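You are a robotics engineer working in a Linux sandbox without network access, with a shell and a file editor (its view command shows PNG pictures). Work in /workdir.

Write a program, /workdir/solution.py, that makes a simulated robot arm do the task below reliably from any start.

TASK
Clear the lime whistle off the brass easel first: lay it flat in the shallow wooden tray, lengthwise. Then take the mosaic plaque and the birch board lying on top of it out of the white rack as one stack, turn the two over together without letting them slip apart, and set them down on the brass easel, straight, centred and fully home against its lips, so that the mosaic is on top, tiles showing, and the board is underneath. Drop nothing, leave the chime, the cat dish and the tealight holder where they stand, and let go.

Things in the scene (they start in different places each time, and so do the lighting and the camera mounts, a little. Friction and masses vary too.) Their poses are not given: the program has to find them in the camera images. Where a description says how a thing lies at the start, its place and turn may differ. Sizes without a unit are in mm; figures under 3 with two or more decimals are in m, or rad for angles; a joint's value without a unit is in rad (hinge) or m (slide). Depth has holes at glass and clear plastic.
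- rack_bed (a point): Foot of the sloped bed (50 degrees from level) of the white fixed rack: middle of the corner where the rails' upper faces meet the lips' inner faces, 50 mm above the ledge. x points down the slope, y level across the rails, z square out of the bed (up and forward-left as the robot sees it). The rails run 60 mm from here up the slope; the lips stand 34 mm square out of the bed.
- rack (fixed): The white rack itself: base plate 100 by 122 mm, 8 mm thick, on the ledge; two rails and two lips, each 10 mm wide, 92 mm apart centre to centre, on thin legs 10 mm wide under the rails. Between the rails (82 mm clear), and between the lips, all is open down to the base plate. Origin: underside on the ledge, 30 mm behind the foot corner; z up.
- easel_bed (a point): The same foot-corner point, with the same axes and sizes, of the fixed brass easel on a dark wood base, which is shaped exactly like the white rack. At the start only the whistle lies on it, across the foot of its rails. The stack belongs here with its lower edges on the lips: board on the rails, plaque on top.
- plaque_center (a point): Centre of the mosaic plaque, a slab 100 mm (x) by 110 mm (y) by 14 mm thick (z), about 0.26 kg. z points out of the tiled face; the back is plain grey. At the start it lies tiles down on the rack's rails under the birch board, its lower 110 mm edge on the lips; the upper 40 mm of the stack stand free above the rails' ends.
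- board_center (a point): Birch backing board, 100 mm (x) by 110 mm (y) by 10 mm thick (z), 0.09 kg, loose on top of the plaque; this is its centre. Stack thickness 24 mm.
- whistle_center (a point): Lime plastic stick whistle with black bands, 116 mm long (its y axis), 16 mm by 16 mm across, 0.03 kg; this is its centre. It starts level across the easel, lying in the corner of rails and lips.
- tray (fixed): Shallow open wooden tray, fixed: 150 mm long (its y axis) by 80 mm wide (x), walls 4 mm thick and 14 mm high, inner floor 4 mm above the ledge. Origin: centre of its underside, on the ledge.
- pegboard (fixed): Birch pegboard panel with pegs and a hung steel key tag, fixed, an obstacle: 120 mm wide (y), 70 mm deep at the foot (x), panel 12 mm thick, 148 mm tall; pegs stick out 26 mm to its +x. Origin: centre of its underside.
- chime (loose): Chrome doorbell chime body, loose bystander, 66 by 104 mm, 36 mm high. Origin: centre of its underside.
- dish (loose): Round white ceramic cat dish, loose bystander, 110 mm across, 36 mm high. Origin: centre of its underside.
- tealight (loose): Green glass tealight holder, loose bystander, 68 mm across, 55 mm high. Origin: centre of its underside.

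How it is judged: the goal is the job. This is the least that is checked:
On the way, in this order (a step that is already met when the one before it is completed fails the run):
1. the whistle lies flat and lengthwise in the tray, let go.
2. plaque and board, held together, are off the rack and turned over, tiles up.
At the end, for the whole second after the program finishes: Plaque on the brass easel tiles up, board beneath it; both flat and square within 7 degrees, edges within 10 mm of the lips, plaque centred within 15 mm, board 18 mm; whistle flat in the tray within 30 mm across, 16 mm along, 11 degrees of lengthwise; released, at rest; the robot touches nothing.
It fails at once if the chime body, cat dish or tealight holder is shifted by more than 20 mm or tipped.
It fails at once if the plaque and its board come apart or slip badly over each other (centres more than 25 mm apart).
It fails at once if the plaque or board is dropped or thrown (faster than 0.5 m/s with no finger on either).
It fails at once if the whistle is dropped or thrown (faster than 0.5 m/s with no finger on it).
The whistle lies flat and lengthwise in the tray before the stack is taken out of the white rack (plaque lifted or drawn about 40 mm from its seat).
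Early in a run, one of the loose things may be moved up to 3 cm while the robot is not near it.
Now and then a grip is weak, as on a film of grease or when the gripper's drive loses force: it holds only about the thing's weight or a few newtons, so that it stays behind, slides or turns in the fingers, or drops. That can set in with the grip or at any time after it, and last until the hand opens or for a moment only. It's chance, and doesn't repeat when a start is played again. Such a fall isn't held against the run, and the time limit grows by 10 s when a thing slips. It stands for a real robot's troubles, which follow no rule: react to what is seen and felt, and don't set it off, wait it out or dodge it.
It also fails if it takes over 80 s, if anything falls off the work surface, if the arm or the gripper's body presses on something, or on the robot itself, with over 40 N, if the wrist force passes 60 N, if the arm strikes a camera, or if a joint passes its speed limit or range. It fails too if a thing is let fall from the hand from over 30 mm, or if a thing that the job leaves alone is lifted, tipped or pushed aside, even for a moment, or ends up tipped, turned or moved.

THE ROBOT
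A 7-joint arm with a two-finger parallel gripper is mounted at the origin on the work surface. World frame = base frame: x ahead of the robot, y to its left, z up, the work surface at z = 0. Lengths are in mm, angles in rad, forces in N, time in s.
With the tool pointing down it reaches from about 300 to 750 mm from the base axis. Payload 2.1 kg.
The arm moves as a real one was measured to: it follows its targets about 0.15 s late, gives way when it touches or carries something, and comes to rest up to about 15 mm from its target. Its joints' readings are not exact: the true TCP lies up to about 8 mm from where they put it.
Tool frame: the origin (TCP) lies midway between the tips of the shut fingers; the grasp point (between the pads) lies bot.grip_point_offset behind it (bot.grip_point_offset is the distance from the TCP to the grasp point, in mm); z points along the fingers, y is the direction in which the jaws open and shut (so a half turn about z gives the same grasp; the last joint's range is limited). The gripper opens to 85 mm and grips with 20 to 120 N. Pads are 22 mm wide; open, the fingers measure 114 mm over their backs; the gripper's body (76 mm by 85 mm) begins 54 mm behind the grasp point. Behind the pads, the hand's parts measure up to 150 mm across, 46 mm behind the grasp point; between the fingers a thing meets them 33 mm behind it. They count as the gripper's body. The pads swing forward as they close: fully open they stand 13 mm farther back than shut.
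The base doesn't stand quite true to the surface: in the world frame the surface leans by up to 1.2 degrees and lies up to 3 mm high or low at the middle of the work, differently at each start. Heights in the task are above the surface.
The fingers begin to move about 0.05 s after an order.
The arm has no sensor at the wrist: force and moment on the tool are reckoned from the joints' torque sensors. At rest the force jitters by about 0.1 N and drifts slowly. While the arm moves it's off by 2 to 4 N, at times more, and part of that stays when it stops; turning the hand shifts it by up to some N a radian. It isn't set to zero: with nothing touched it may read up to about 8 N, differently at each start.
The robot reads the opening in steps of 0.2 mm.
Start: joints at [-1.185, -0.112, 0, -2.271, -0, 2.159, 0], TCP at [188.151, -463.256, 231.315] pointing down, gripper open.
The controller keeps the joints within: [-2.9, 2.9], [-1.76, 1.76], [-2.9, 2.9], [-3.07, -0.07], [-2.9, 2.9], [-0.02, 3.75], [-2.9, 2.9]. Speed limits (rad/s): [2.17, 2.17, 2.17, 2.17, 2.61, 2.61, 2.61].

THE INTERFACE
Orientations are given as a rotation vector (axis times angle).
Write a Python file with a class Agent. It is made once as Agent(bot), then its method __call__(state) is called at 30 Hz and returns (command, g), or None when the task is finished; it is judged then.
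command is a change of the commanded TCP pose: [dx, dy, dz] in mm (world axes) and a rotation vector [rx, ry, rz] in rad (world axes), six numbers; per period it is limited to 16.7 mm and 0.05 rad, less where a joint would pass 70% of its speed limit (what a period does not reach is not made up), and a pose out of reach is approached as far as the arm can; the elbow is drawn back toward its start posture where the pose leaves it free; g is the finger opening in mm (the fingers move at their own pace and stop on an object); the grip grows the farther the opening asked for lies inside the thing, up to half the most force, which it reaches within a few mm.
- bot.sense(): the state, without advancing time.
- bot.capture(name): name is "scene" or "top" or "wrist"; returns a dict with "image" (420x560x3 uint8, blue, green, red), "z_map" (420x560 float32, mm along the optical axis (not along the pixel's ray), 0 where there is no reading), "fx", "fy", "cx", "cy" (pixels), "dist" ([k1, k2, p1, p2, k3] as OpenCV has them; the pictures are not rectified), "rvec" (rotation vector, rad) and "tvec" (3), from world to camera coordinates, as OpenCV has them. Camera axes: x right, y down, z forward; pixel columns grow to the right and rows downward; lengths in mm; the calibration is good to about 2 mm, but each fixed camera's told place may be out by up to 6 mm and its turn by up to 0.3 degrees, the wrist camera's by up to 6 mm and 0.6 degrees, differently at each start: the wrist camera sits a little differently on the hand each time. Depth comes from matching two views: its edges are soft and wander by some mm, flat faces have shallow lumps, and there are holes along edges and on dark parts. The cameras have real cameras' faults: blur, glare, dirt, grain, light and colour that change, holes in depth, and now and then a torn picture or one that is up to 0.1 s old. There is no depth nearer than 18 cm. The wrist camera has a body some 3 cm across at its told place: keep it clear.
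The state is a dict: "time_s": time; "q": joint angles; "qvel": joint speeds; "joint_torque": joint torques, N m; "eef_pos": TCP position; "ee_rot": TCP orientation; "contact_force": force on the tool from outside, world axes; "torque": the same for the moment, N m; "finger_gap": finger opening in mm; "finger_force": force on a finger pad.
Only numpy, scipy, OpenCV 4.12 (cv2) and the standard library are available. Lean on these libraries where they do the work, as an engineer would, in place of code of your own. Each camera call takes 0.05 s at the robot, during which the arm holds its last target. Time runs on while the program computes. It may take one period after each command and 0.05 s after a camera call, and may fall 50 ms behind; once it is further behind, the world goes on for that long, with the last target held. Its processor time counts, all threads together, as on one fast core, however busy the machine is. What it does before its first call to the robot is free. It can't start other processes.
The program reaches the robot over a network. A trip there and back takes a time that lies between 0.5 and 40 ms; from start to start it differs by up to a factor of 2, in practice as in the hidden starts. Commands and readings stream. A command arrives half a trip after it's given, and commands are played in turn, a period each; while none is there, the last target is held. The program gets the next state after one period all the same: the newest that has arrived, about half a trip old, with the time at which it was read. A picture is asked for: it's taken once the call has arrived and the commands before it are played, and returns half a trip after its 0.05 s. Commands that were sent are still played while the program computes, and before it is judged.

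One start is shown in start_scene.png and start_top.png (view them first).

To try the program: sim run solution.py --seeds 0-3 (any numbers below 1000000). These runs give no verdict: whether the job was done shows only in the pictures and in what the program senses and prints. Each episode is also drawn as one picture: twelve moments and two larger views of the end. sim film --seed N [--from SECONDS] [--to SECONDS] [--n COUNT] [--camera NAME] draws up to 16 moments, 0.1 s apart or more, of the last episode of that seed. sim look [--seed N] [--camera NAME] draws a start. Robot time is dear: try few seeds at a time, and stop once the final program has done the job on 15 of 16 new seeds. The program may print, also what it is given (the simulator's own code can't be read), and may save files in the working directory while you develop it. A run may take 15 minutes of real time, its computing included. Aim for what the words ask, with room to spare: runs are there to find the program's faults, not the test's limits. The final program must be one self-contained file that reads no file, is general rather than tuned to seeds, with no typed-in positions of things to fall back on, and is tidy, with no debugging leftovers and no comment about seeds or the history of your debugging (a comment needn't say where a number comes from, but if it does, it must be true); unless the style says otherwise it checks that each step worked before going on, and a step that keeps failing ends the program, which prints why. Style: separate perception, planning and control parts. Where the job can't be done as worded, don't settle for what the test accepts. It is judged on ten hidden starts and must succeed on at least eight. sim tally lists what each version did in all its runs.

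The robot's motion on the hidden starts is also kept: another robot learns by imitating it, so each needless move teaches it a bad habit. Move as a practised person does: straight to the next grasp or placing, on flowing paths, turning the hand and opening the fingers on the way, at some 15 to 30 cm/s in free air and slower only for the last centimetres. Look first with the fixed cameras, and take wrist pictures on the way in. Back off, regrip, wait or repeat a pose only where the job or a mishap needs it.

View /workdir/start_scene.png

View /workdir/start_top.png

```bash
cd /workdir; ls -la; sim --help; sim run --help; sim look --help; sim film --help; nproc; python3 -c "import numpy, scipy, cv2; print(numpy.__version__, scipy.__version__)"; python3 -c "import matplotlib"
```

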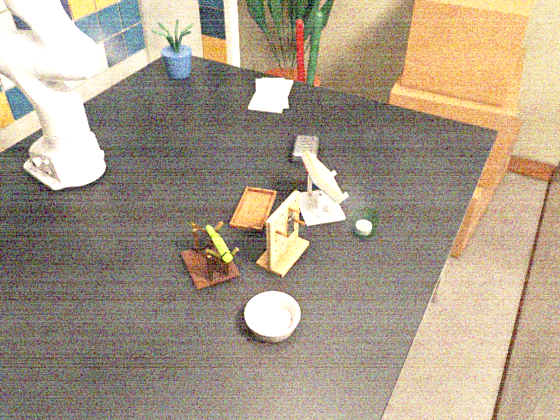

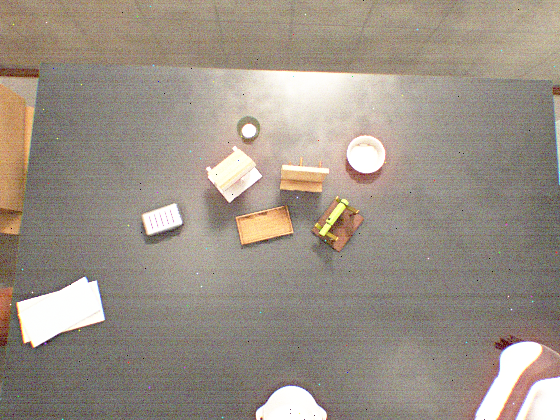

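```text
total 1036
drwxr-xr-x  3 agent agent   4096 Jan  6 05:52 .
drwxr-xr-x 23 root  root    4096 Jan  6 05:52 ..
drwxr-xr-x  2 agent agent   4096 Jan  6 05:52 pics
-rw-r--r--  1 agent agent 527120 Jan  1  1970 start_scene.png
-rw-r--r--  1 agent agent 516271 Jan  1  1970 start_top.png
usage: sim [-h] {run,look,film,tally} ...

positional arguments:
  {run,look,film,tally}

options:
  -h, --help            show this help message and exit
usage: sim run [-h] [--seeds SEEDS] [--film] program

positional arguments:
  program

options:
  -h, --help     show this help message and exit
  --seeds SEEDS
  --film
usage: sim look [-h] [--seed SEED] [--camera CAMERA]

options:
  -h, --help       show this help message and exit
  --seed SEED
  --camera CAMERA
usage: sim film [-h] [--seed SEED] [--from START] [--to STOP] [--n N]
                [--camera CAMERA]

options:
  -h, --help       show this help message and exit
  --seed SEED
  --from START
  --to STOP
  --n N
  --camera CAMERA
4
2.3.5 1.16.1
Traceback (most recent call last):
  File "<string>", line 1, in <module>
    import matplotlib
ModuleNotFoundError: No module named 'matplotlib'
```

```bash
cd /workdir; mkdir -p data; cat > cap.py <<'E'
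import numpy as np, pickle, time, os
class Agent:
    def __init__(s, bot):
        s.bot=bot
        print([a for a in dir(bot) if not a.startswith('_')], bot.grip_point_offset)
    def __call__(s, st):
        d={'st':st}
        for n in ('scene','top','wrist'):
            d[n]=[s.bot.capture(n) for _ in range(3)]
        k=len([f for f in os.listdir('/workdir/data') if f.startswith('c')])
        pickle.dump(d,open(f'/workdir/data/c{k}_{time.time():.0f}.pkl','wb'))
        print(st)
        for n in ('scene','top','wrist'):
            print(n,{k:v for k,v in d[n][0].items() if k not in('image','z_map')})
        return None
E
sim run cap.py --seeds 0-0; ls data pics
```

```text
seed 0: ran (1.89 s)
  peaks (forces smoothed over 0.04 s; joint_speed as a share of its limit): {'wrist_N': 0.04, 'joint_speed': 0.0}
  printed:
    ['MotionError', 'capture', 'grip_point_offset', 'sense'] 18.700000000000003
    {'time_s': 0.0, 'q': array([-1.18500839e+00, -1.07231405e-01,  1.59774427e-05, -2.27014473e+00,
           -1.77507594e-08,  2.15926843e+00,  1.56593705e-05]), 'qvel': array([-3.04745405e-03, -1.21264180e-03, -2.50840680e-03, -4.63527510e-05,
            1.36565686e-03,  5.46463633e-03,  3.94950145e-04]), 'joint_torque': array([ -1.30646689, -28.54778179,  -1.35541166,  24.90875781,
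             0.34333079,   3.20151669,   0.09459689]), 'eef_pos': array([ 188.09777054, -463.11508853,  229.43335813]), 'ee_rot': array([-2.60440192,  1.75325319,  0.00474795]), 'contact_force': array([ 1.59422581,  1.8412126 , -3.00602195]), 'torque': array([ 0.29071586, -0.12767964,  0.07476246]), 'finger_force': 0.0, 'finger_gap': 85.383}
    scene {'fx': 529.9583333333334, 'fy': 529.4683333333334, 'cx': 280.16499999999996, 'cy': 204.73999999999998, 'dist': array([0., 0., 0., 0., 0.]), 'rvec': array([ 2.23642116,  0.53382707, -0.23649176]), 'tvec': array([-562.52074457,  -76.76076032, 1453.87454664])}
    top {'fx': 428.39124999999996, 'fy': 428.39124999999996, 'cx': 276.79625000000004, 'cy': 189.97875, 'dist': array([0., 0., 0., 0., 0.]), 'rvec': array([ 2.1098818 , -2.12721198,  0.19121479]), 'tvec': array([  55.35332875,  614.00692901, 1114.39904847])}
    wrist {'fx': 268.68333333333334, 'fy': 283.03333333333336, 'cx': 279.5, 'cy': 209.5, 'dist': array([0.0112, 0.0008, 0.    , 0.    , 0.    ]), 'rvec': array([-2.76396365, -0.54038003, -0.09000808]), 'tvec': array([  -1.84838217, -514.49701391,  217.1948829 ])}
1 run
data:
c0_1799214764.pkl

pics:
```

```bash
cd /workdir; sim run cap.py --seeds 1-7 | grep -E "seed|scene|top|wrist "; ls data pics; sim look --seed 1; sim look --seed 1 --camera wrist; sim tally
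```

```text
seed 1: ran (1.91 s)
    scene {'fx': 529.9583333333334, 'fy': 529.4683333333334, 'cx': 280.16499999999996, 'cy': 204.73999999999998, 'dist': array([0., 0., 0., 0., 0.]), 'rvec': array([ 2.20988174,  0.51387742, -0.25502372]), 'tvec': array([-567.80769919,  -62.88616168, 1446.88879837])}
    top {'fx': 428.39124999999996, 'fy': 428.39124999999996, 'cx': 276.79625000000004, 'cy': 189.97875, 'dist': array([0., 0., 0., 0., 0.]), 'rvec': array([ 2.10461625, -2.14747969,  0.1911054 ]), 'tvec': array([  78.38753829,  610.48676903, 1140.73575913])}
    wrist {'fx': 268.68333333333334, 'fy': 283.03333333333336, 'cx': 279.5, 'cy': 209.5, 'dist': array([0.0112, 0.0008, 0.    , 0.    , 0.    ]), 'rvec': array([-2.76396347, -0.54034871, -0.09000674]), 'tvec': array([  -1.8481564 , -514.49867053,  217.19844689])}
seed 2: ran (1.9 s)
    scene {'fx': 529.9583333333334, 'fy': 529.4683333333334, 'cx': 280.16499999999996, 'cy': 204.73999999999998, 'dist': array([0., 0., 0., 0., 0.]), 'rvec': array([ 2.24114593,  0.52457608, -0.25184788]), 'tvec': array([-567.76697164,  -87.04544342, 1449.25046598])}
    top {'fx': 428.39124999999996, 'fy': 428.39124999999996, 'cx': 276.79625000000004, 'cy': 189.97875, 'dist': array([0., 0., 0., 0., 0.]), 'rvec': array([ 2.14056634, -2.10726736,  0.2224099 ]), 'tvec': array([  42.16566034,  617.44111649, 1134.99651174])}
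    wrist {'fx': 268.68333333333334, 'fy': 283.03333333333336, 'cx': 279.5, 'cy': 209.5, 'dist': array([0.0112, 0.0008, 0.    , 0.    , 0.    ]), 'rvec': array([-2.76396413, -0.54037854, -0.09000789]), 'tvec': array([  -1.84943023, -514.50383682,  217.20167796])}
seed 3: ran (1.89 s)
    scene {'fx': 529.9583333333334, 'fy': 529.4683333333334, 'cx': 280.16499999999996, 'cy': 204.73999999999998, 'dist': array([0., 0., 0., 0., 0.]), 'rvec': array([ 2.24478675,  0.54960144, -0.22402639]), 'tvec': array([-563.55842297, -109.16600537, 1450.92827027])}
    top {'fx': 428.39124999999996, 'fy': 428.39124999999996, 'cx': 276.79625000000004, 'cy': 189.97875, 'dist': array([0., 0., 0., 0., 0.]), 'rvec': array([ 2.14308191, -2.09595303,  0.17905214]), 'tvec': array([  63.88933041,  594.3401771 , 1138.72152865])}
    wrist {'fx': 268.68333333333334, 'fy': 283.03333333333336, 'cx': 279.5, 'cy': 209.5, 'dist': array([0.0112, 0.0008, 0.    , 0.    , 0.    ]), 'rvec': array([-2.76394902, -0.54037597, -0.09001185]), 'tvec': array([  -1.84906231, -514.50252862,  217.19674943])}
seed 4: ran (1.9 s)
    scene {'fx': 529.9583333333334, 'fy': 529.4683333333334, 'cx': 280.16499999999996, 'cy': 204.73999999999998, 'dist': array([0., 0., 0., 0., 0.]), 'rvec': array([ 2.22684711,  0.53950496, -0.2796096 ]), 'tvec': array([-552.73889478,  -50.20078407, 1458.59591316])}
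    top {'fx': 428.39124999999996, 'fy': 428.39124999999996, 'cx': 276.79625000000004, 'cy': 189.97875, 'dist': array([0., 0., 0., 0., 0.]), 'rvec': array([ 2.22070712, -2.01840547,  0.19579945]), 'tvec': array([  11.81445376,  618.91264337, 1142.60090272])}
    wrist {'fx': 268.68333333333334, 'fy': 283.03333333333336, 'cx': 279.5, 'cy': 209.5, 'dist': array([0.0112, 0.0008, 0.    , 0.    , 0.    ]), 'rvec': array([-2.76395481, -0.54036512, -0.09000968]), 'tvec': array([  -1.84682343, -514.49845354,  217.19883423])}
seed 5: ran (1.87 s)
    scene {'fx': 529.9583333333334, 'fy': 529.4683333333334, 'cx': 280.16499999999996, 'cy': 204.73999999999998, 'dist': array([0., 0., 0., 0., 0.]), 'rvec': array([ 2.21403962,  0.5365593 , -0.22065618]), 'tvec': array([-576.71723937,  -85.34791254, 1447.53036251])}
    top {'fx': 428.39124999999996, 'fy': 428.39124999999996, 'cx': 276.79625000000004, 'cy': 189.97875, 'dist': array([0., 0., 0., 0., 0.]), 'rvec': array([ 2.10790952, -2.14208516,  0.19749925]), 'tvec': array([  63.08412818,  603.15592507, 1127.46075647])}
    wrist {'fx': 268.68333333333334, 'fy': 283.03333333333336, 'cx': 279.5, 'cy': 209.5, 'dist': array([0.0112, 0.0008, 0.    , 0.    , 0.    ]), 'rvec': array([-2.76396879, -0.54037945, -0.09000686]), 'tvec': array([  -1.85024656, -514.50226144,  217.19886454])}
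seed 6: ran (1.92 s)
    scene {'fx': 529.9583333333334, 'fy': 529.4683333333334, 'cx': 280.16499999999996, 'cy': 204.73999999999998, 'dist': array([0., 0., 0., 0., 0.]), 'rvec': array([ 2.22784163,  0.52260976, -0.25169797]), 'tvec': array([-567.27663468,  -61.87186026, 1457.58282751])}
    top {'fx': 428.39124999999996, 'fy': 428.39124999999996, 'cx': 276.79625000000004, 'cy': 189.97875, 'dist': array([0., 0., 0., 0., 0.]), 'rvec': array([ 2.15173136, -2.12473855,  0.16883466]), 'tvec': array([  41.42971382,  620.17979947, 1143.42677036])}
    wrist {'fx': 268.68333333333334, 'fy': 283.03333333333336, 'cx': 279.5, 'cy': 209.5, 'dist': array([0.0112, 0.0008, 0.    , 0.    , 0.    ]), 'rvec': array([-2.76396304, -0.54037034, -0.09000765]), 'tvec': array([  -1.84803911, -514.49804828,  217.19736978])}
seed 7: ran (1.86 s)
    scene {'fx': 529.9583333333334, 'fy': 529.4683333333334, 'cx': 280.16499999999996, 'cy': 204.73999999999998, 'dist': array([0., 0., 0., 0., 0.]), 'rvec': array([ 2.22708728,  0.4813484 , -0.23670238]), 'tvec': array([-570.80951945,  -67.51655755, 1427.66577165])}
    top {'fx': 428.39124999999996, 'fy': 428.39124999999996, 'cx': 276.79625000000004, 'cy': 189.97875, 'dist': array([0., 0., 0., 0., 0.]), 'rvec': array([ 2.12411793, -2.06817961,  0.19066293]), 'tvec': array([  58.33103741,  609.40963634, 1107.11778687])}
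    wrist {'fx': 268.68333333333334, 'fy': 283.03333333333336, 'cx': 279.5, 'cy': 209.5, 'dist': array([0.0112, 0.0008, 0.    , 0.    , 0.    ]), 'rvec': array([-2.76396461, -0.54037915, -0.0900079 ]), 'tvec': array([  -1.84589717, -514.4958894 ,  217.19988394])}
data:
c0_1799214764.pkl
c1_1799214777.pkl
c2_1799214777.pkl
c3_1799214777.pkl
c4_1799214777.pkl
c5_1799214784.pkl
c6_1799214784.pkl
c7_1799214785.pkl

pics:
picture: /workdir/pics/look_1.png
picture: /workdir/pics/look_2.png
version 1, cap.py: 8 runs, on seeds 0-7; peak wrist force 0 N, highest fall 0 mm, largest shift of a thing to be left alone 0 mm
The program as it stands hasn't run.
```

```bash
cd /workdir; cat > v.py <<'E'
import pickle,glob,cv2,numpy as np
fs=sorted(glob.glob('data/c*.pkl'))
D=[pickle.load(open(f,'rb')) for f in fs]
rows=[]
for n,(x0,y0,x1,y1) in (('top',(120,80,440,290)),('scene',(130,130,450,360))):
    t=[cv2.resize(np.mean([c['image'] for c in d[n]],0).astype('uint8')[y0:y1,x0:x1],None,fx=1.6,fy=1.6,interpolation=cv2.INTER_CUBIC) for d in D]
    cv2.imwrite(f'pics/{n}.png',np.vstack([np.hstack(t[i:i+4]) for i in (0,4)]))
def cloud(c):
    z=c['z_map'];v,u=np.mgrid[:420,:560]
    P=np.dstack([(u-c['cx'])/c['fx']*z,(v-c['cy'])/c['fy']*z,z])
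    R=cv2.Rodrigues(c['rvec'])[0]
    return (P-c['tvec'])@R
t=[]
for n,(x0,y0,x1,y1) in (('top',(120,80,440,290)),('scene',(130,130,450,340))):
    c=D[0][n][0];h=cloud(c)[...,2]
    im=cv2.applyColorMap(np.clip((h+15)*1.5,0,255).astype('uint8'),cv2.COLORMAP_TURBO);im[c['z_map']==0]=0
    t.append(np.hstack([cv2.resize(a[y0:y1,x0:x1],None,fx=3,fy=3,interpolation=cv2.INTER_NEAREST) for a in(im,c['image'])]))
cv2.imwrite('pics/depth.png',np.vstack(t))
E
python3 v.py
```

View /workdir/pics/top.png

View /workdir/pics/scene.png

View /workdir/pics/depth.png

View /workdir/pics/look_2.png

View /workdir/pics/look_1.png

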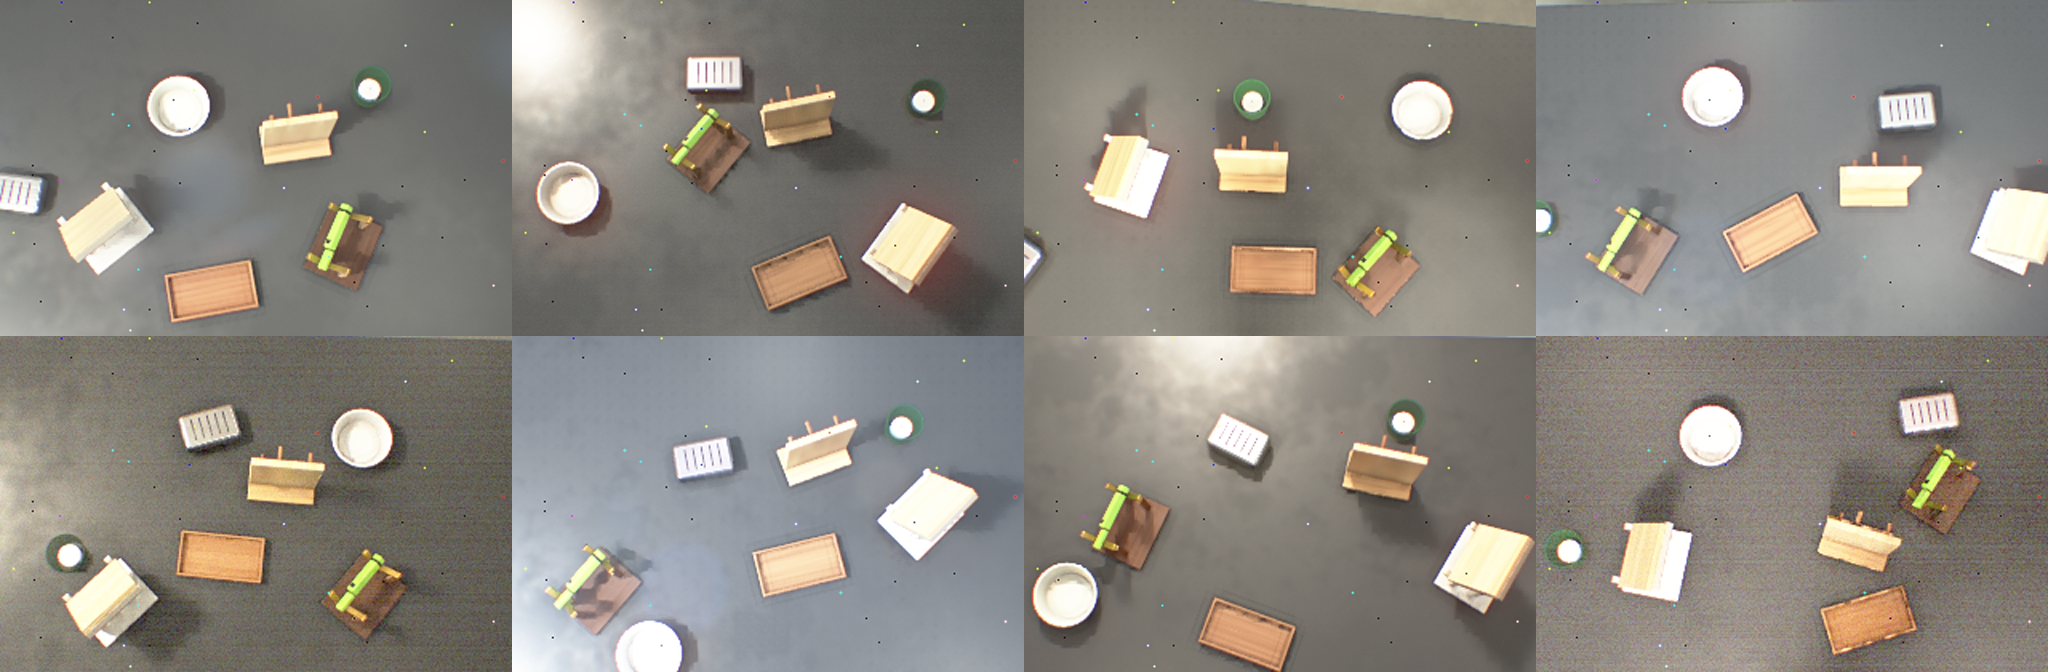

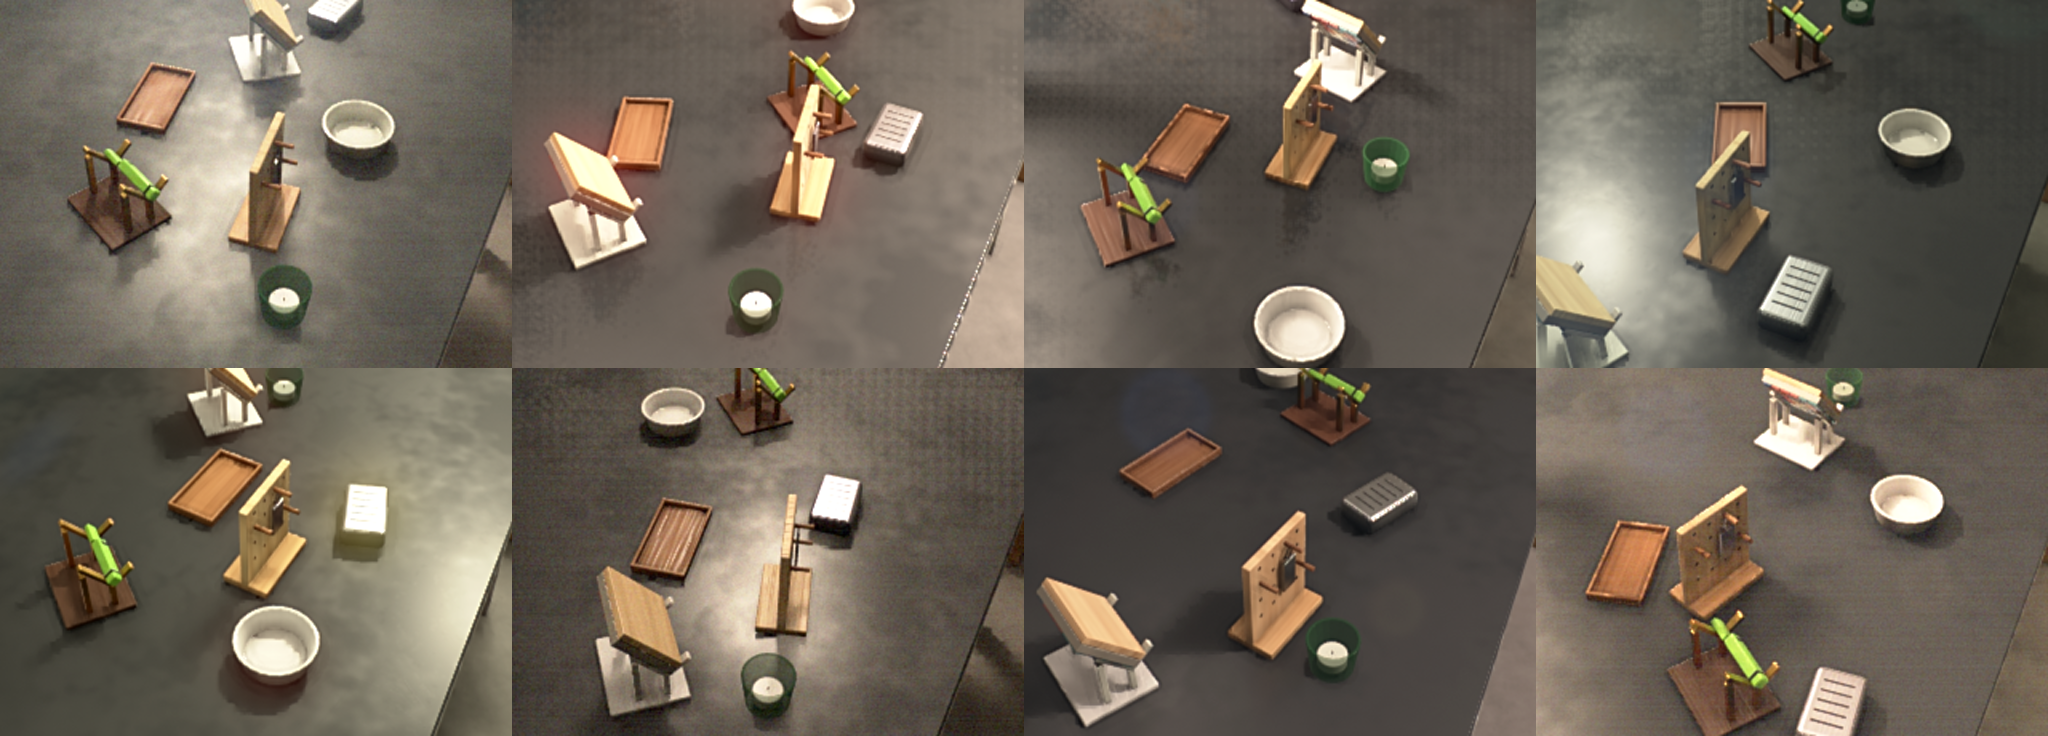

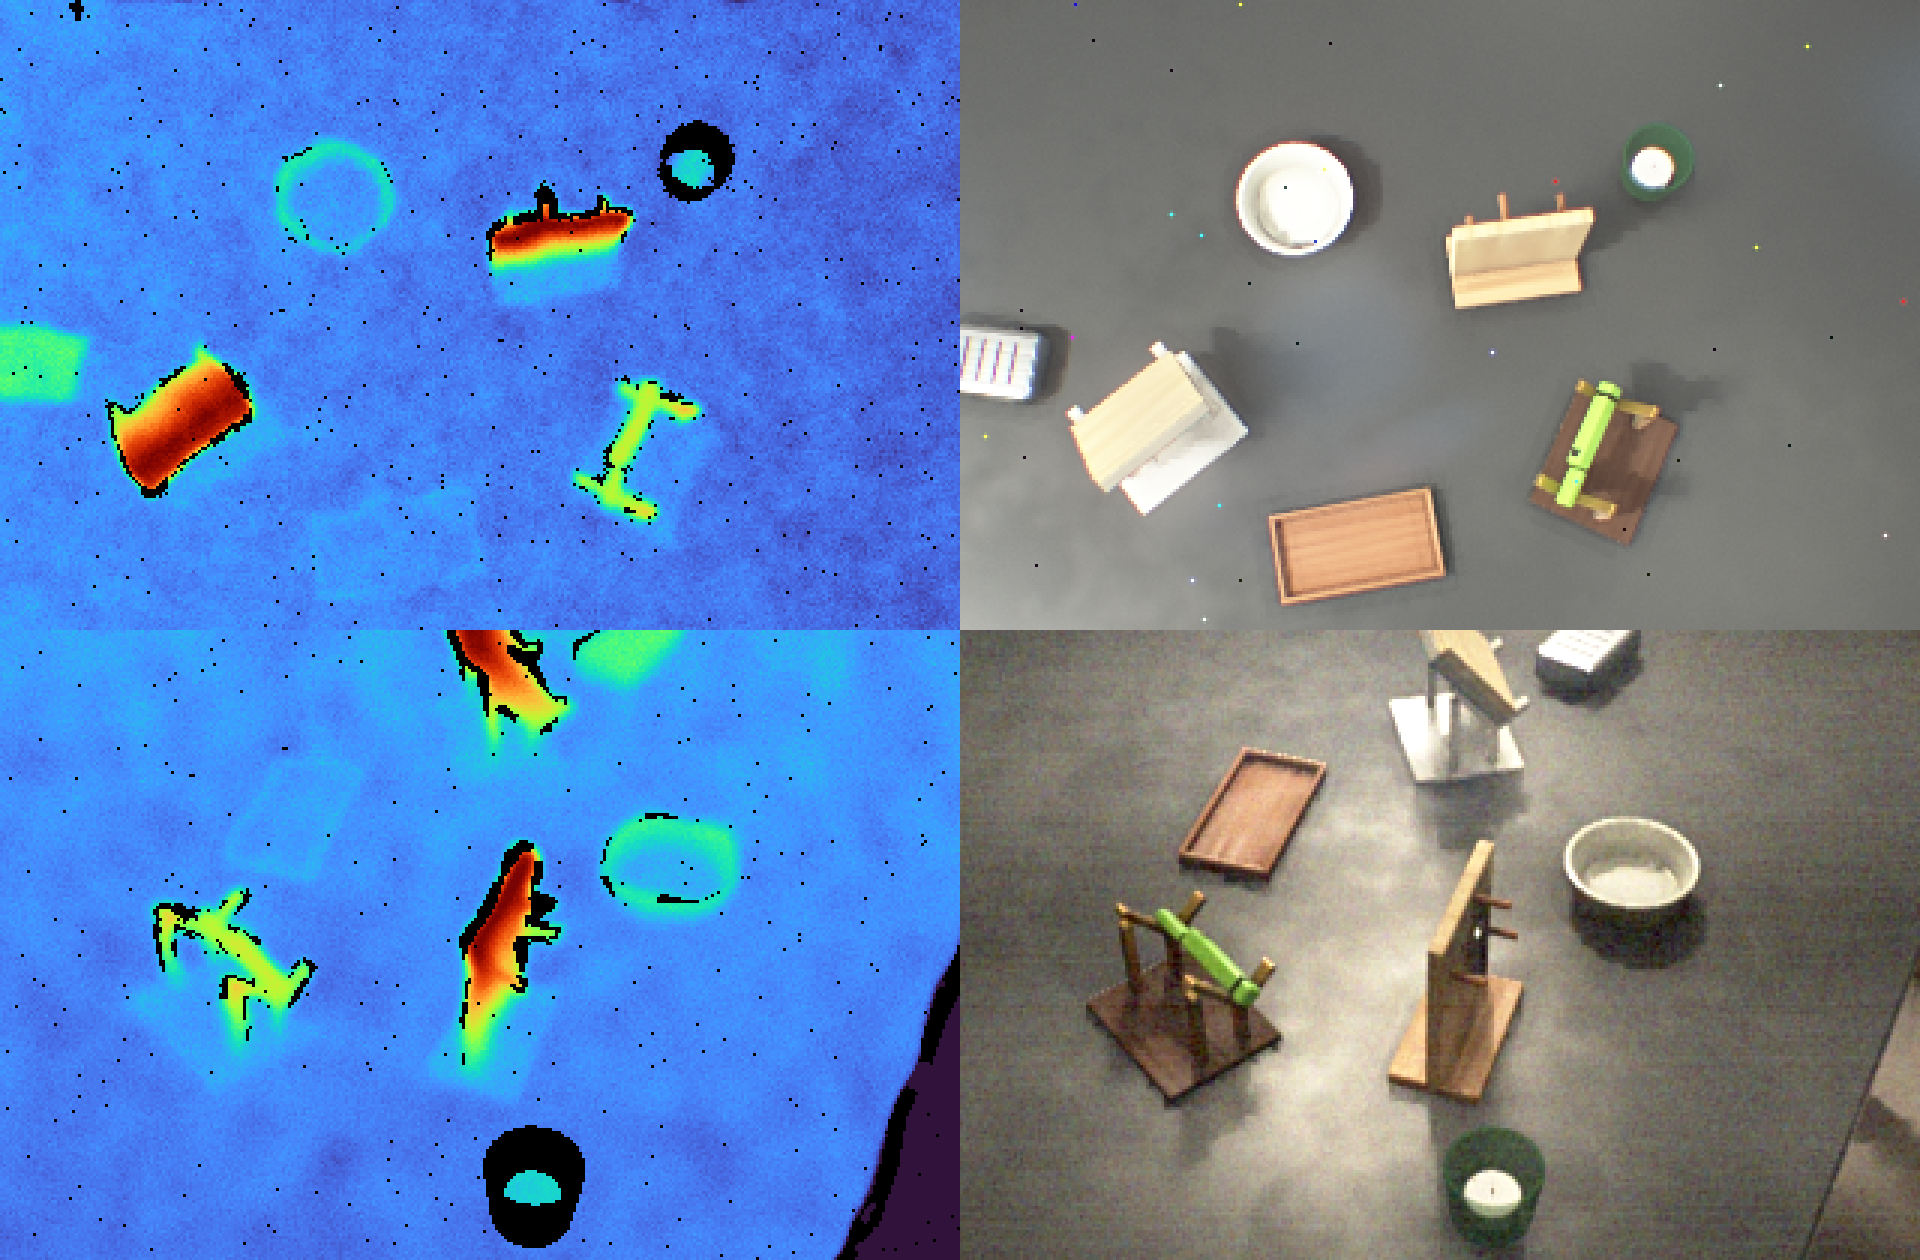

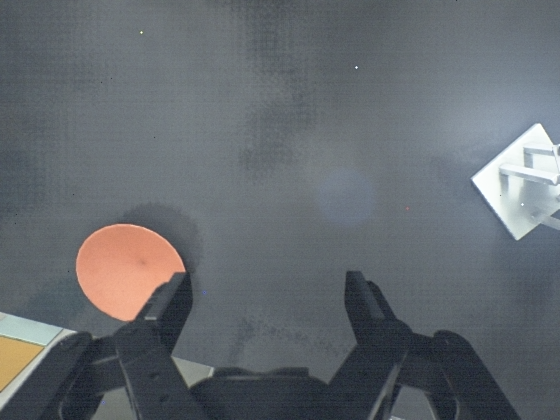

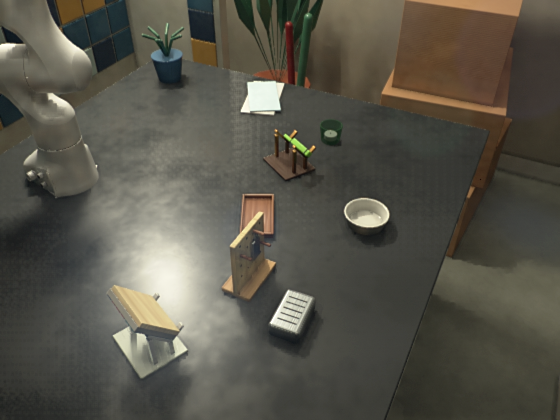

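```bash
cd /workdir; cat > k.py <<'E'
import pickle,glob,cv2,numpy as np
from scipy.spatial.transform import Rotation as Ro
np.set_printoptions(precision=3,suppress=True,linewidth=160)
D=[pickle.load(open(f,'rb')) for f in sorted(glob.glob('data/c*.pkl'))]
DH=[(0,333,0),(0,0,-90),(0,316,90),(82.5,0,90),(-82.5,384,-90),(0,0,90),(88,0,90)]
def fk(q):
    T=np.eye(4)
    for (a,d,al),t in zip(DH,q):
        ca,sa=np.cos(np.radians(al)),np.sin(np.radians(al));c,s=np.cos(t),np.sin(t)
        T=T@np.array([[c,-s,0,a],[s*ca,c*ca,-sa,-d*sa],[s*sa,c*sa,ca,d*ca],[0,0,0,1]])
    return T
for d in D:
    st=d['st'];T=np.eye(4);T[:3,:3]=Ro.from_rotvec(st['ee_rot']).as_matrix();T[:3,3]=st['eef_pos']
    X=np.linalg.inv(fk(st['q']))@T
    c=d['wrist'][0];C=np.eye(4);C[:3,:3]=cv2.Rodrigues(c['rvec'])[0];C[:3,3]=c['tvec']
    M=np.linalg.inv(T)@np.linalg.inv(C)
    if d is D[0]: print(X,M,sep='\n')
    print(X[:3,3],M[:3,3],st['finger_gap'],st['contact_force'])
    for n in ('top','scene','wrist'):
        c=d[n][0];z=c['z_map'];v,u=np.mgrid[:420,:560]
        P=np.dstack([(u-c['cx'])/c['fx']*z,(v-c['cy'])/c['fy']*z,z]);R=cv2.Rodrigues(c['rvec'])[0];P=((P-c['tvec'])@R)[z>0]
        m=(abs(P[:,2])<20)&((P[:,0]>250)&(P[:,0]<800)&(abs(P[:,1])<450)|(n=='wrist'));P=P[m]
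        for i in range(4):
            A=np.c_[P[:,0]-500,P[:,1],np.ones(len(P))];k=np.linalg.lstsq(A,P[:,2],rcond=None)[0];r=P[:,2]-A@k;P=P[abs(r)<2.5*r.std()]
        print('   ',n,np.degrees(k[:2]),k[2].round(1),r.std().round(2), -R.T@c['tvec'])
t=[d['wrist'][0]['image'] for d in D]
cv2.imwrite('pics/w.png',np.vstack([np.hstack(t[i:i+4]) for i in (0,4)]))
E
python3 k.py
```

View /workdir/pics/w.png

```text
[[  1.    0.    0.    0. ]
 [ -0.    1.   -0.   -0. ]
 [ -0.    0.    1.  280.4]
 [  0.    0.    0.    1. ]]
[[  -0.       0.945    0.328  -84.04 ]
 [  -1.      -0.      -0.      -1.987]
 [  -0.      -0.328    0.945 -142.477]
 [   0.       0.       0.       1.   ]]
[  0.   -0.  280.4] [ -84.04    -1.987 -142.477] 85.383 [ 1.594  1.841 -3.006]
    top [-0.081  0.732] 10.9 2.93 [ 394.51    41.15  1210.216]
    scene [-0.236  0.771] 14.1 2.39 [1014.214 -772.667  900.238]
    wrist [-0.531 -0.748] -5.5 0.81 [ 158.511 -384.985  372.216]
[  0.   -0.  280.4] [ -84.042   -1.988 -142.483] 85.383 [1.134 0.574 1.236]
    top [1.12  0.205] 2.9 3.22 [ 376.597   58.262 1228.328]
    scene [1.169 0.259] -6.4 2.68 [1014.669 -777.027  895.2  ]
    wrist [ 0.85  -0.962] -11.4 0.83 [ 158.511 -384.984  372.226]
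[ -0.   -0.  280.4] [ -84.047   -1.986 -142.482] 85.383 [-3.479 -0.817 -0.75 ]
    top [-0.771 -0.19 ] -1.9 3.21 [ 392.159   56.451 1237.64 ]
    scene [-0.861 -0.095] 8.3 2.67 [1040.509 -743.638  894.363]
    wrist [-0.8   -1.526] -7.6 0.8 [ 158.505 -384.983  372.225]
[  0.   -0.  280.4] [ -84.042   -1.989 -142.488] 85.383 [-0.064 -2.627 -0.799]
    top [-1.053  0.201] 2.3 3.25 [ 396.971   66.545 1232.113]
    scene [-0.878  0.065] -1.6 2.68 [1031.013 -783.06   862.367]
    wrist [-1.089 -1.364] -4.3 0.81 [ 158.502 -384.987  372.222]
[ -0.   -0.  280.4] [ -84.041   -1.983 -142.491] 85.383 [-0.13  -0.284 -2.812]
    top [0.401 0.808] -1.6 3.27 [ 383.676   65.036 1232.798]
    scene [0.253 1.168] -0.1 2.64 [1030.073 -768.752  882.175]
    wrist [ 0.348 -0.172] -4.4 0.83 [ 158.513 -384.989  372.225]
[  0.   -0.  280.4] [ -84.032   -1.99  -142.49 ] 85.383 [-0.087 -1.981 -0.571]
    top [-0.032  1.004] -0.1 3.2 [ 386.99    56.083 1219.032]
    scene [-0.227  1.04 ] -1.2 2.78 [1020.549 -790.008  877.267]
    wrist [-0.085 -0.076] -9.7 0.83 [ 158.515 -384.99   372.219]
[  0.   -0.  280.4] [ -84.039   -1.991 -142.494] 85.383 [ 0.673 -1.921  0.067]
    top [0.77  0.928] -1.3 3.22 [ 362.023   36.08  1211.664]
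    scene [0.312 0.995] 1.9 2.61 [1000.038 -793.808  859.305]
    wrist [ 0.634 -0.435] -7.0 0.84 [ 158.508 -384.984  372.22 ]
[  0.   -0.  280.4] [ -84.043   -1.995 -142.481] 85.383 [-0.456  2.838  0.215]
    top [-0.708 -0.058] 5.0 3.24 [ 431.164   46.78  1227.059]
    scene [-0.657  0.293] 3.9 2.7 [1028.339 -771.512  893.01 ]
    wrist [-0.994 -1.132] 2.8 0.8 [ 158.508 -384.986  372.22 ]
```

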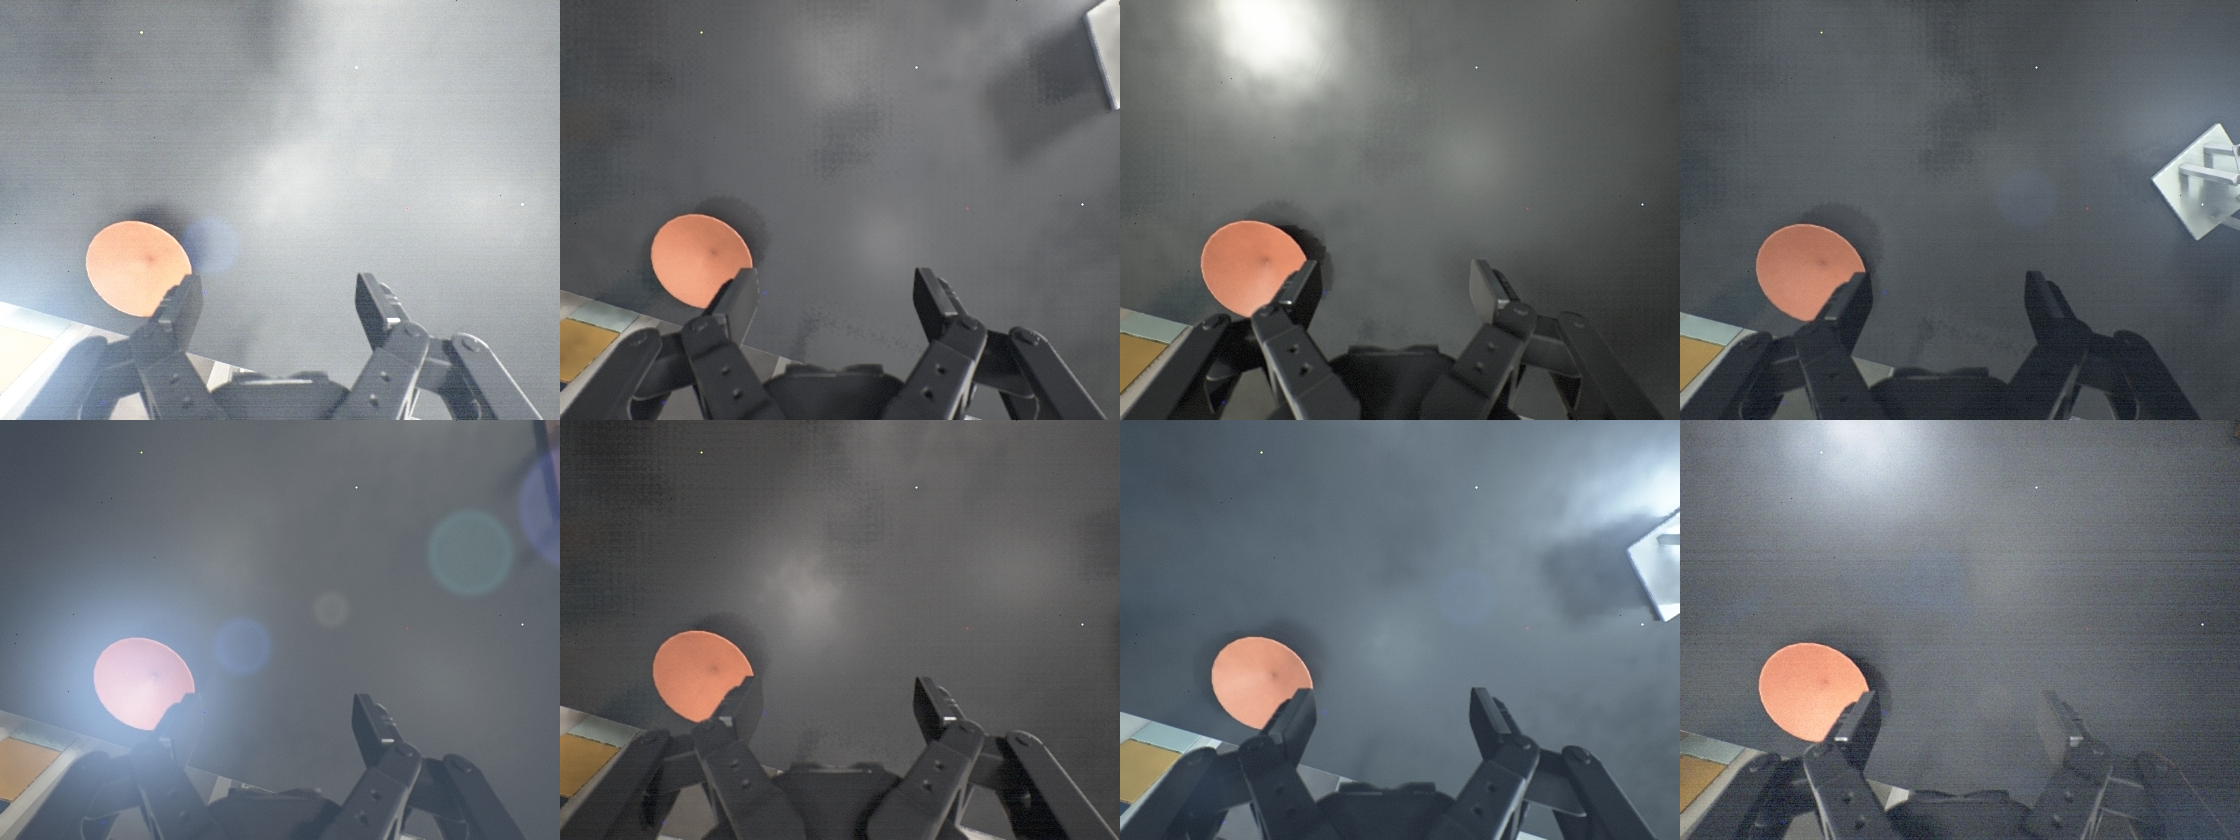

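```bash
cd /workdir; cat > p0.py <<'E'
import pickle,glob,cv2,numpy as np,time
from scipy.spatial.transform import Rotation as Ro
np.set_printoptions(precision=2,suppress=True,linewidth=160)
def cloud(c):
    z=c['z_map'];v,u=np.mgrid[:420,:560]
    P=np.dstack([(u-c['cx'])/c['fx']*z,(v-c['cy'])/c['fy']*z,z])
    R=cv2.Rodrigues(c['rvec'])[0]
    return (P-c['tvec'])@R
def coarse(c):
    P=cloud(c);ok=c['z_map']>0
    work=ok&(P[...,0]>230)&(P[...,0]<850)&(abs(P[...,1])<560)
    Q=P[work&(abs(P[...,2])<30)][::7]
    for i in range(4):
        A=np.c_[Q[:,0]-500,Q[:,1],np.ones(len(Q))];k=np.linalg.lstsq(A,Q[:,2],rcond=None)[0];r=Q[:,2]-A@k;Q=Q[abs(r)<2.5*r.std()]
    H=P[...,2]-k[0]*(P[...,0]-500)-k[1]*P[...,1]-k[2]
    hsv=cv2.cvtColor(cv2.GaussianBlur(c['image'],(3,3),0),cv2.COLOR_BGR2HSV)
    lime=work&(hsv[...,0]>30)&(hsv[...,0]<55)&(hsv[...,1]>90)&(hsv[...,2]>90)&(H>40)&(H<90)
    W=P[lime][:,:2];m=np.median(W,0);W=W[np.linalg.norm(W-m,axis=1)<70]
    ax=np.linalg.svd(W-W.mean(0),full_matrices=False)[2][1];ax*=np.sign(ax.sum())
    return dict(w=W.mean(0),wy=np.arctan2(ax[1],ax[0]),n=len(W),wh=np.median(H[lime])),P,H,work,hsv
if __name__=='__main__':
  D=[pickle.load(open(f,'rb')) for f in sorted(glob.glob('data/c*.pkl'))]
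  ims=[]
  for d in D:
    c=d['top'][0];r,P,H,work,hsv=coarse(c);print(r,np.degrees(r['wy']))
    n,l,s,_=cv2.connectedComponentsWithStats((work&(H>80)&(H<170)).astype('uint8'))
    for i in range(1,n):
        if s[i,4]>100:
            Q=P[l==i];Q=Q[Q[:,2]<130];nn=np.linalg.svd(Q-Q.mean(0),full_matrices=False)[2][2];nn*=np.sign(nn[2])
            print('   ',s[i,4],Q.mean(0),np.degrees([np.arccos(nn[2]),np.arctan2(nn[1],nn[0])]),H[l==i].max())
    print('   frame diff',np.std((d['top'][0]['z_map']-d['top'][1]['z_map'])[100:300,150:400][(d['top'][0]['z_map']*d['top'][1]['z_map'])[100:300,150:400]>0]))
    ims.append(np.vstack([cv2.applyColorMap(np.clip(hsv[...,0].astype(int)*4,0,255).astype('uint8'),cv2.COLORMAP_TURBO)[70:290,90:490]*(hsv[70:290,90:490,1:2]>50),cv2.cvtColor(hsv[70:290,90:490,1],cv2.COLOR_GRAY2BGR)]))
  cv2.imwrite('pics/a.png',np.vstack([np.hstack(ims[i:i+4]) for i in (0,4)]))
E
python3 p0.py
```

View /workdir/pics/a.png

```text
{'w': array([512.85, -89.19]), 'wy': np.float64(1.1651891329433088), 'n': 282, 'wh': np.float64(61.36325927193894)} 66.76041965215938
    409 [688.68 -28.48 110.98] [  88.36 -171.31] 150.06139241758945
    914 [533.93 306.35 114.15] [21.26 44.73] 145.86610458624506
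   frame diff 4.419313
{'w': array([662.2 , 196.39]), 'wy': np.float64(0.9470926009465215), 'n': 228, 'wh': np.float64(60.20666911103274)} 54.26440884230356
    453 [697.64  16.75 110.64] [  87.75 -166.33] 146.4514152195249
    1145 [ 475.13 -169.08  107.36] [37.14 51.85] 143.61418190554755
   frame diff 4.4890146
{'w': array([ 491.69, -108.43]), 'wy': np.float64(0.9448387299284153), 'n': 246, 'wh': np.float64(61.48920935703745)} 54.13527154539922
    804 [592.65 333.43 107.55] [37.47 71.58] 144.3911318652411
    455 [631.83 115.41 105.42] [89.81  0.41] 149.59585345507165
   frame diff 4.5045753
{'w': array([515.63, 356.59]), 'wy': np.float64(1.0467420525091973), 'n': 73, 'wh': np.float64(55.20761786007063)} 59.9739018476382
    427 [603.48 -91.65 106.8 ] [  85.99 -179.91] 150.29070227280414
    1139 [ 518.01 -325.19  105.3 ] [33.16 64.31] 145.5776803065296
   frame diff 4.4007006
{'w': array([ 499.49, -136.75]), 'wy': np.float64(0.8869230858670535), 'n': 261, 'wh': np.float64(61.66857893666143)} 50.81694957290128
    415 [677.77  -8.75 107.14] [ 83.8  177.43] 150.0161326045808
    878 [460.97 294.58 108.04] [36.34 45.15] 144.47520486212585
   frame diff 4.6574945
numpy/_core/fromnumeric.py:3860: RuntimeWarning: Mean of empty slice.
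  return _methods._mean(a, axis=axis, dtype=dtype,
numpy/_core/_methods.py:136: RuntimeWarning: invalid value encountered in divide
  ret = um.true_divide(
/workdir/p0.py:19: RuntimeWarning: Mean of empty slice.
  ax=np.linalg.svd(W-W.mean(0),full_matrices=False)[2][1];ax*=np.sign(ax.sum())
Traceback (most recent call last):
  File "/workdir/p0.py", line 25, in <module>
    c=d['top'][0];r,P,H,work,hsv=coarse(c);print(r,np.degrees(r['wy']))
                                 ~~~~~~^^^
  File "/workdir/p0.py", line 19, in coarse
    ax=np.linalg.svd(W-W.mean(0),full_matrices=False)[2][1];ax*=np.sign(ax.sum())
       ~~~~~~~~~~~~~~~~~~~~~~~~~~~~~~~~~~~~~~~~~~~~~~~~~^^^
IndexError: index 1 is out of bounds for axis 0 with size 0
```

```text
The path /workdir/pics/a.png does not exist. Please provide a valid path.
```

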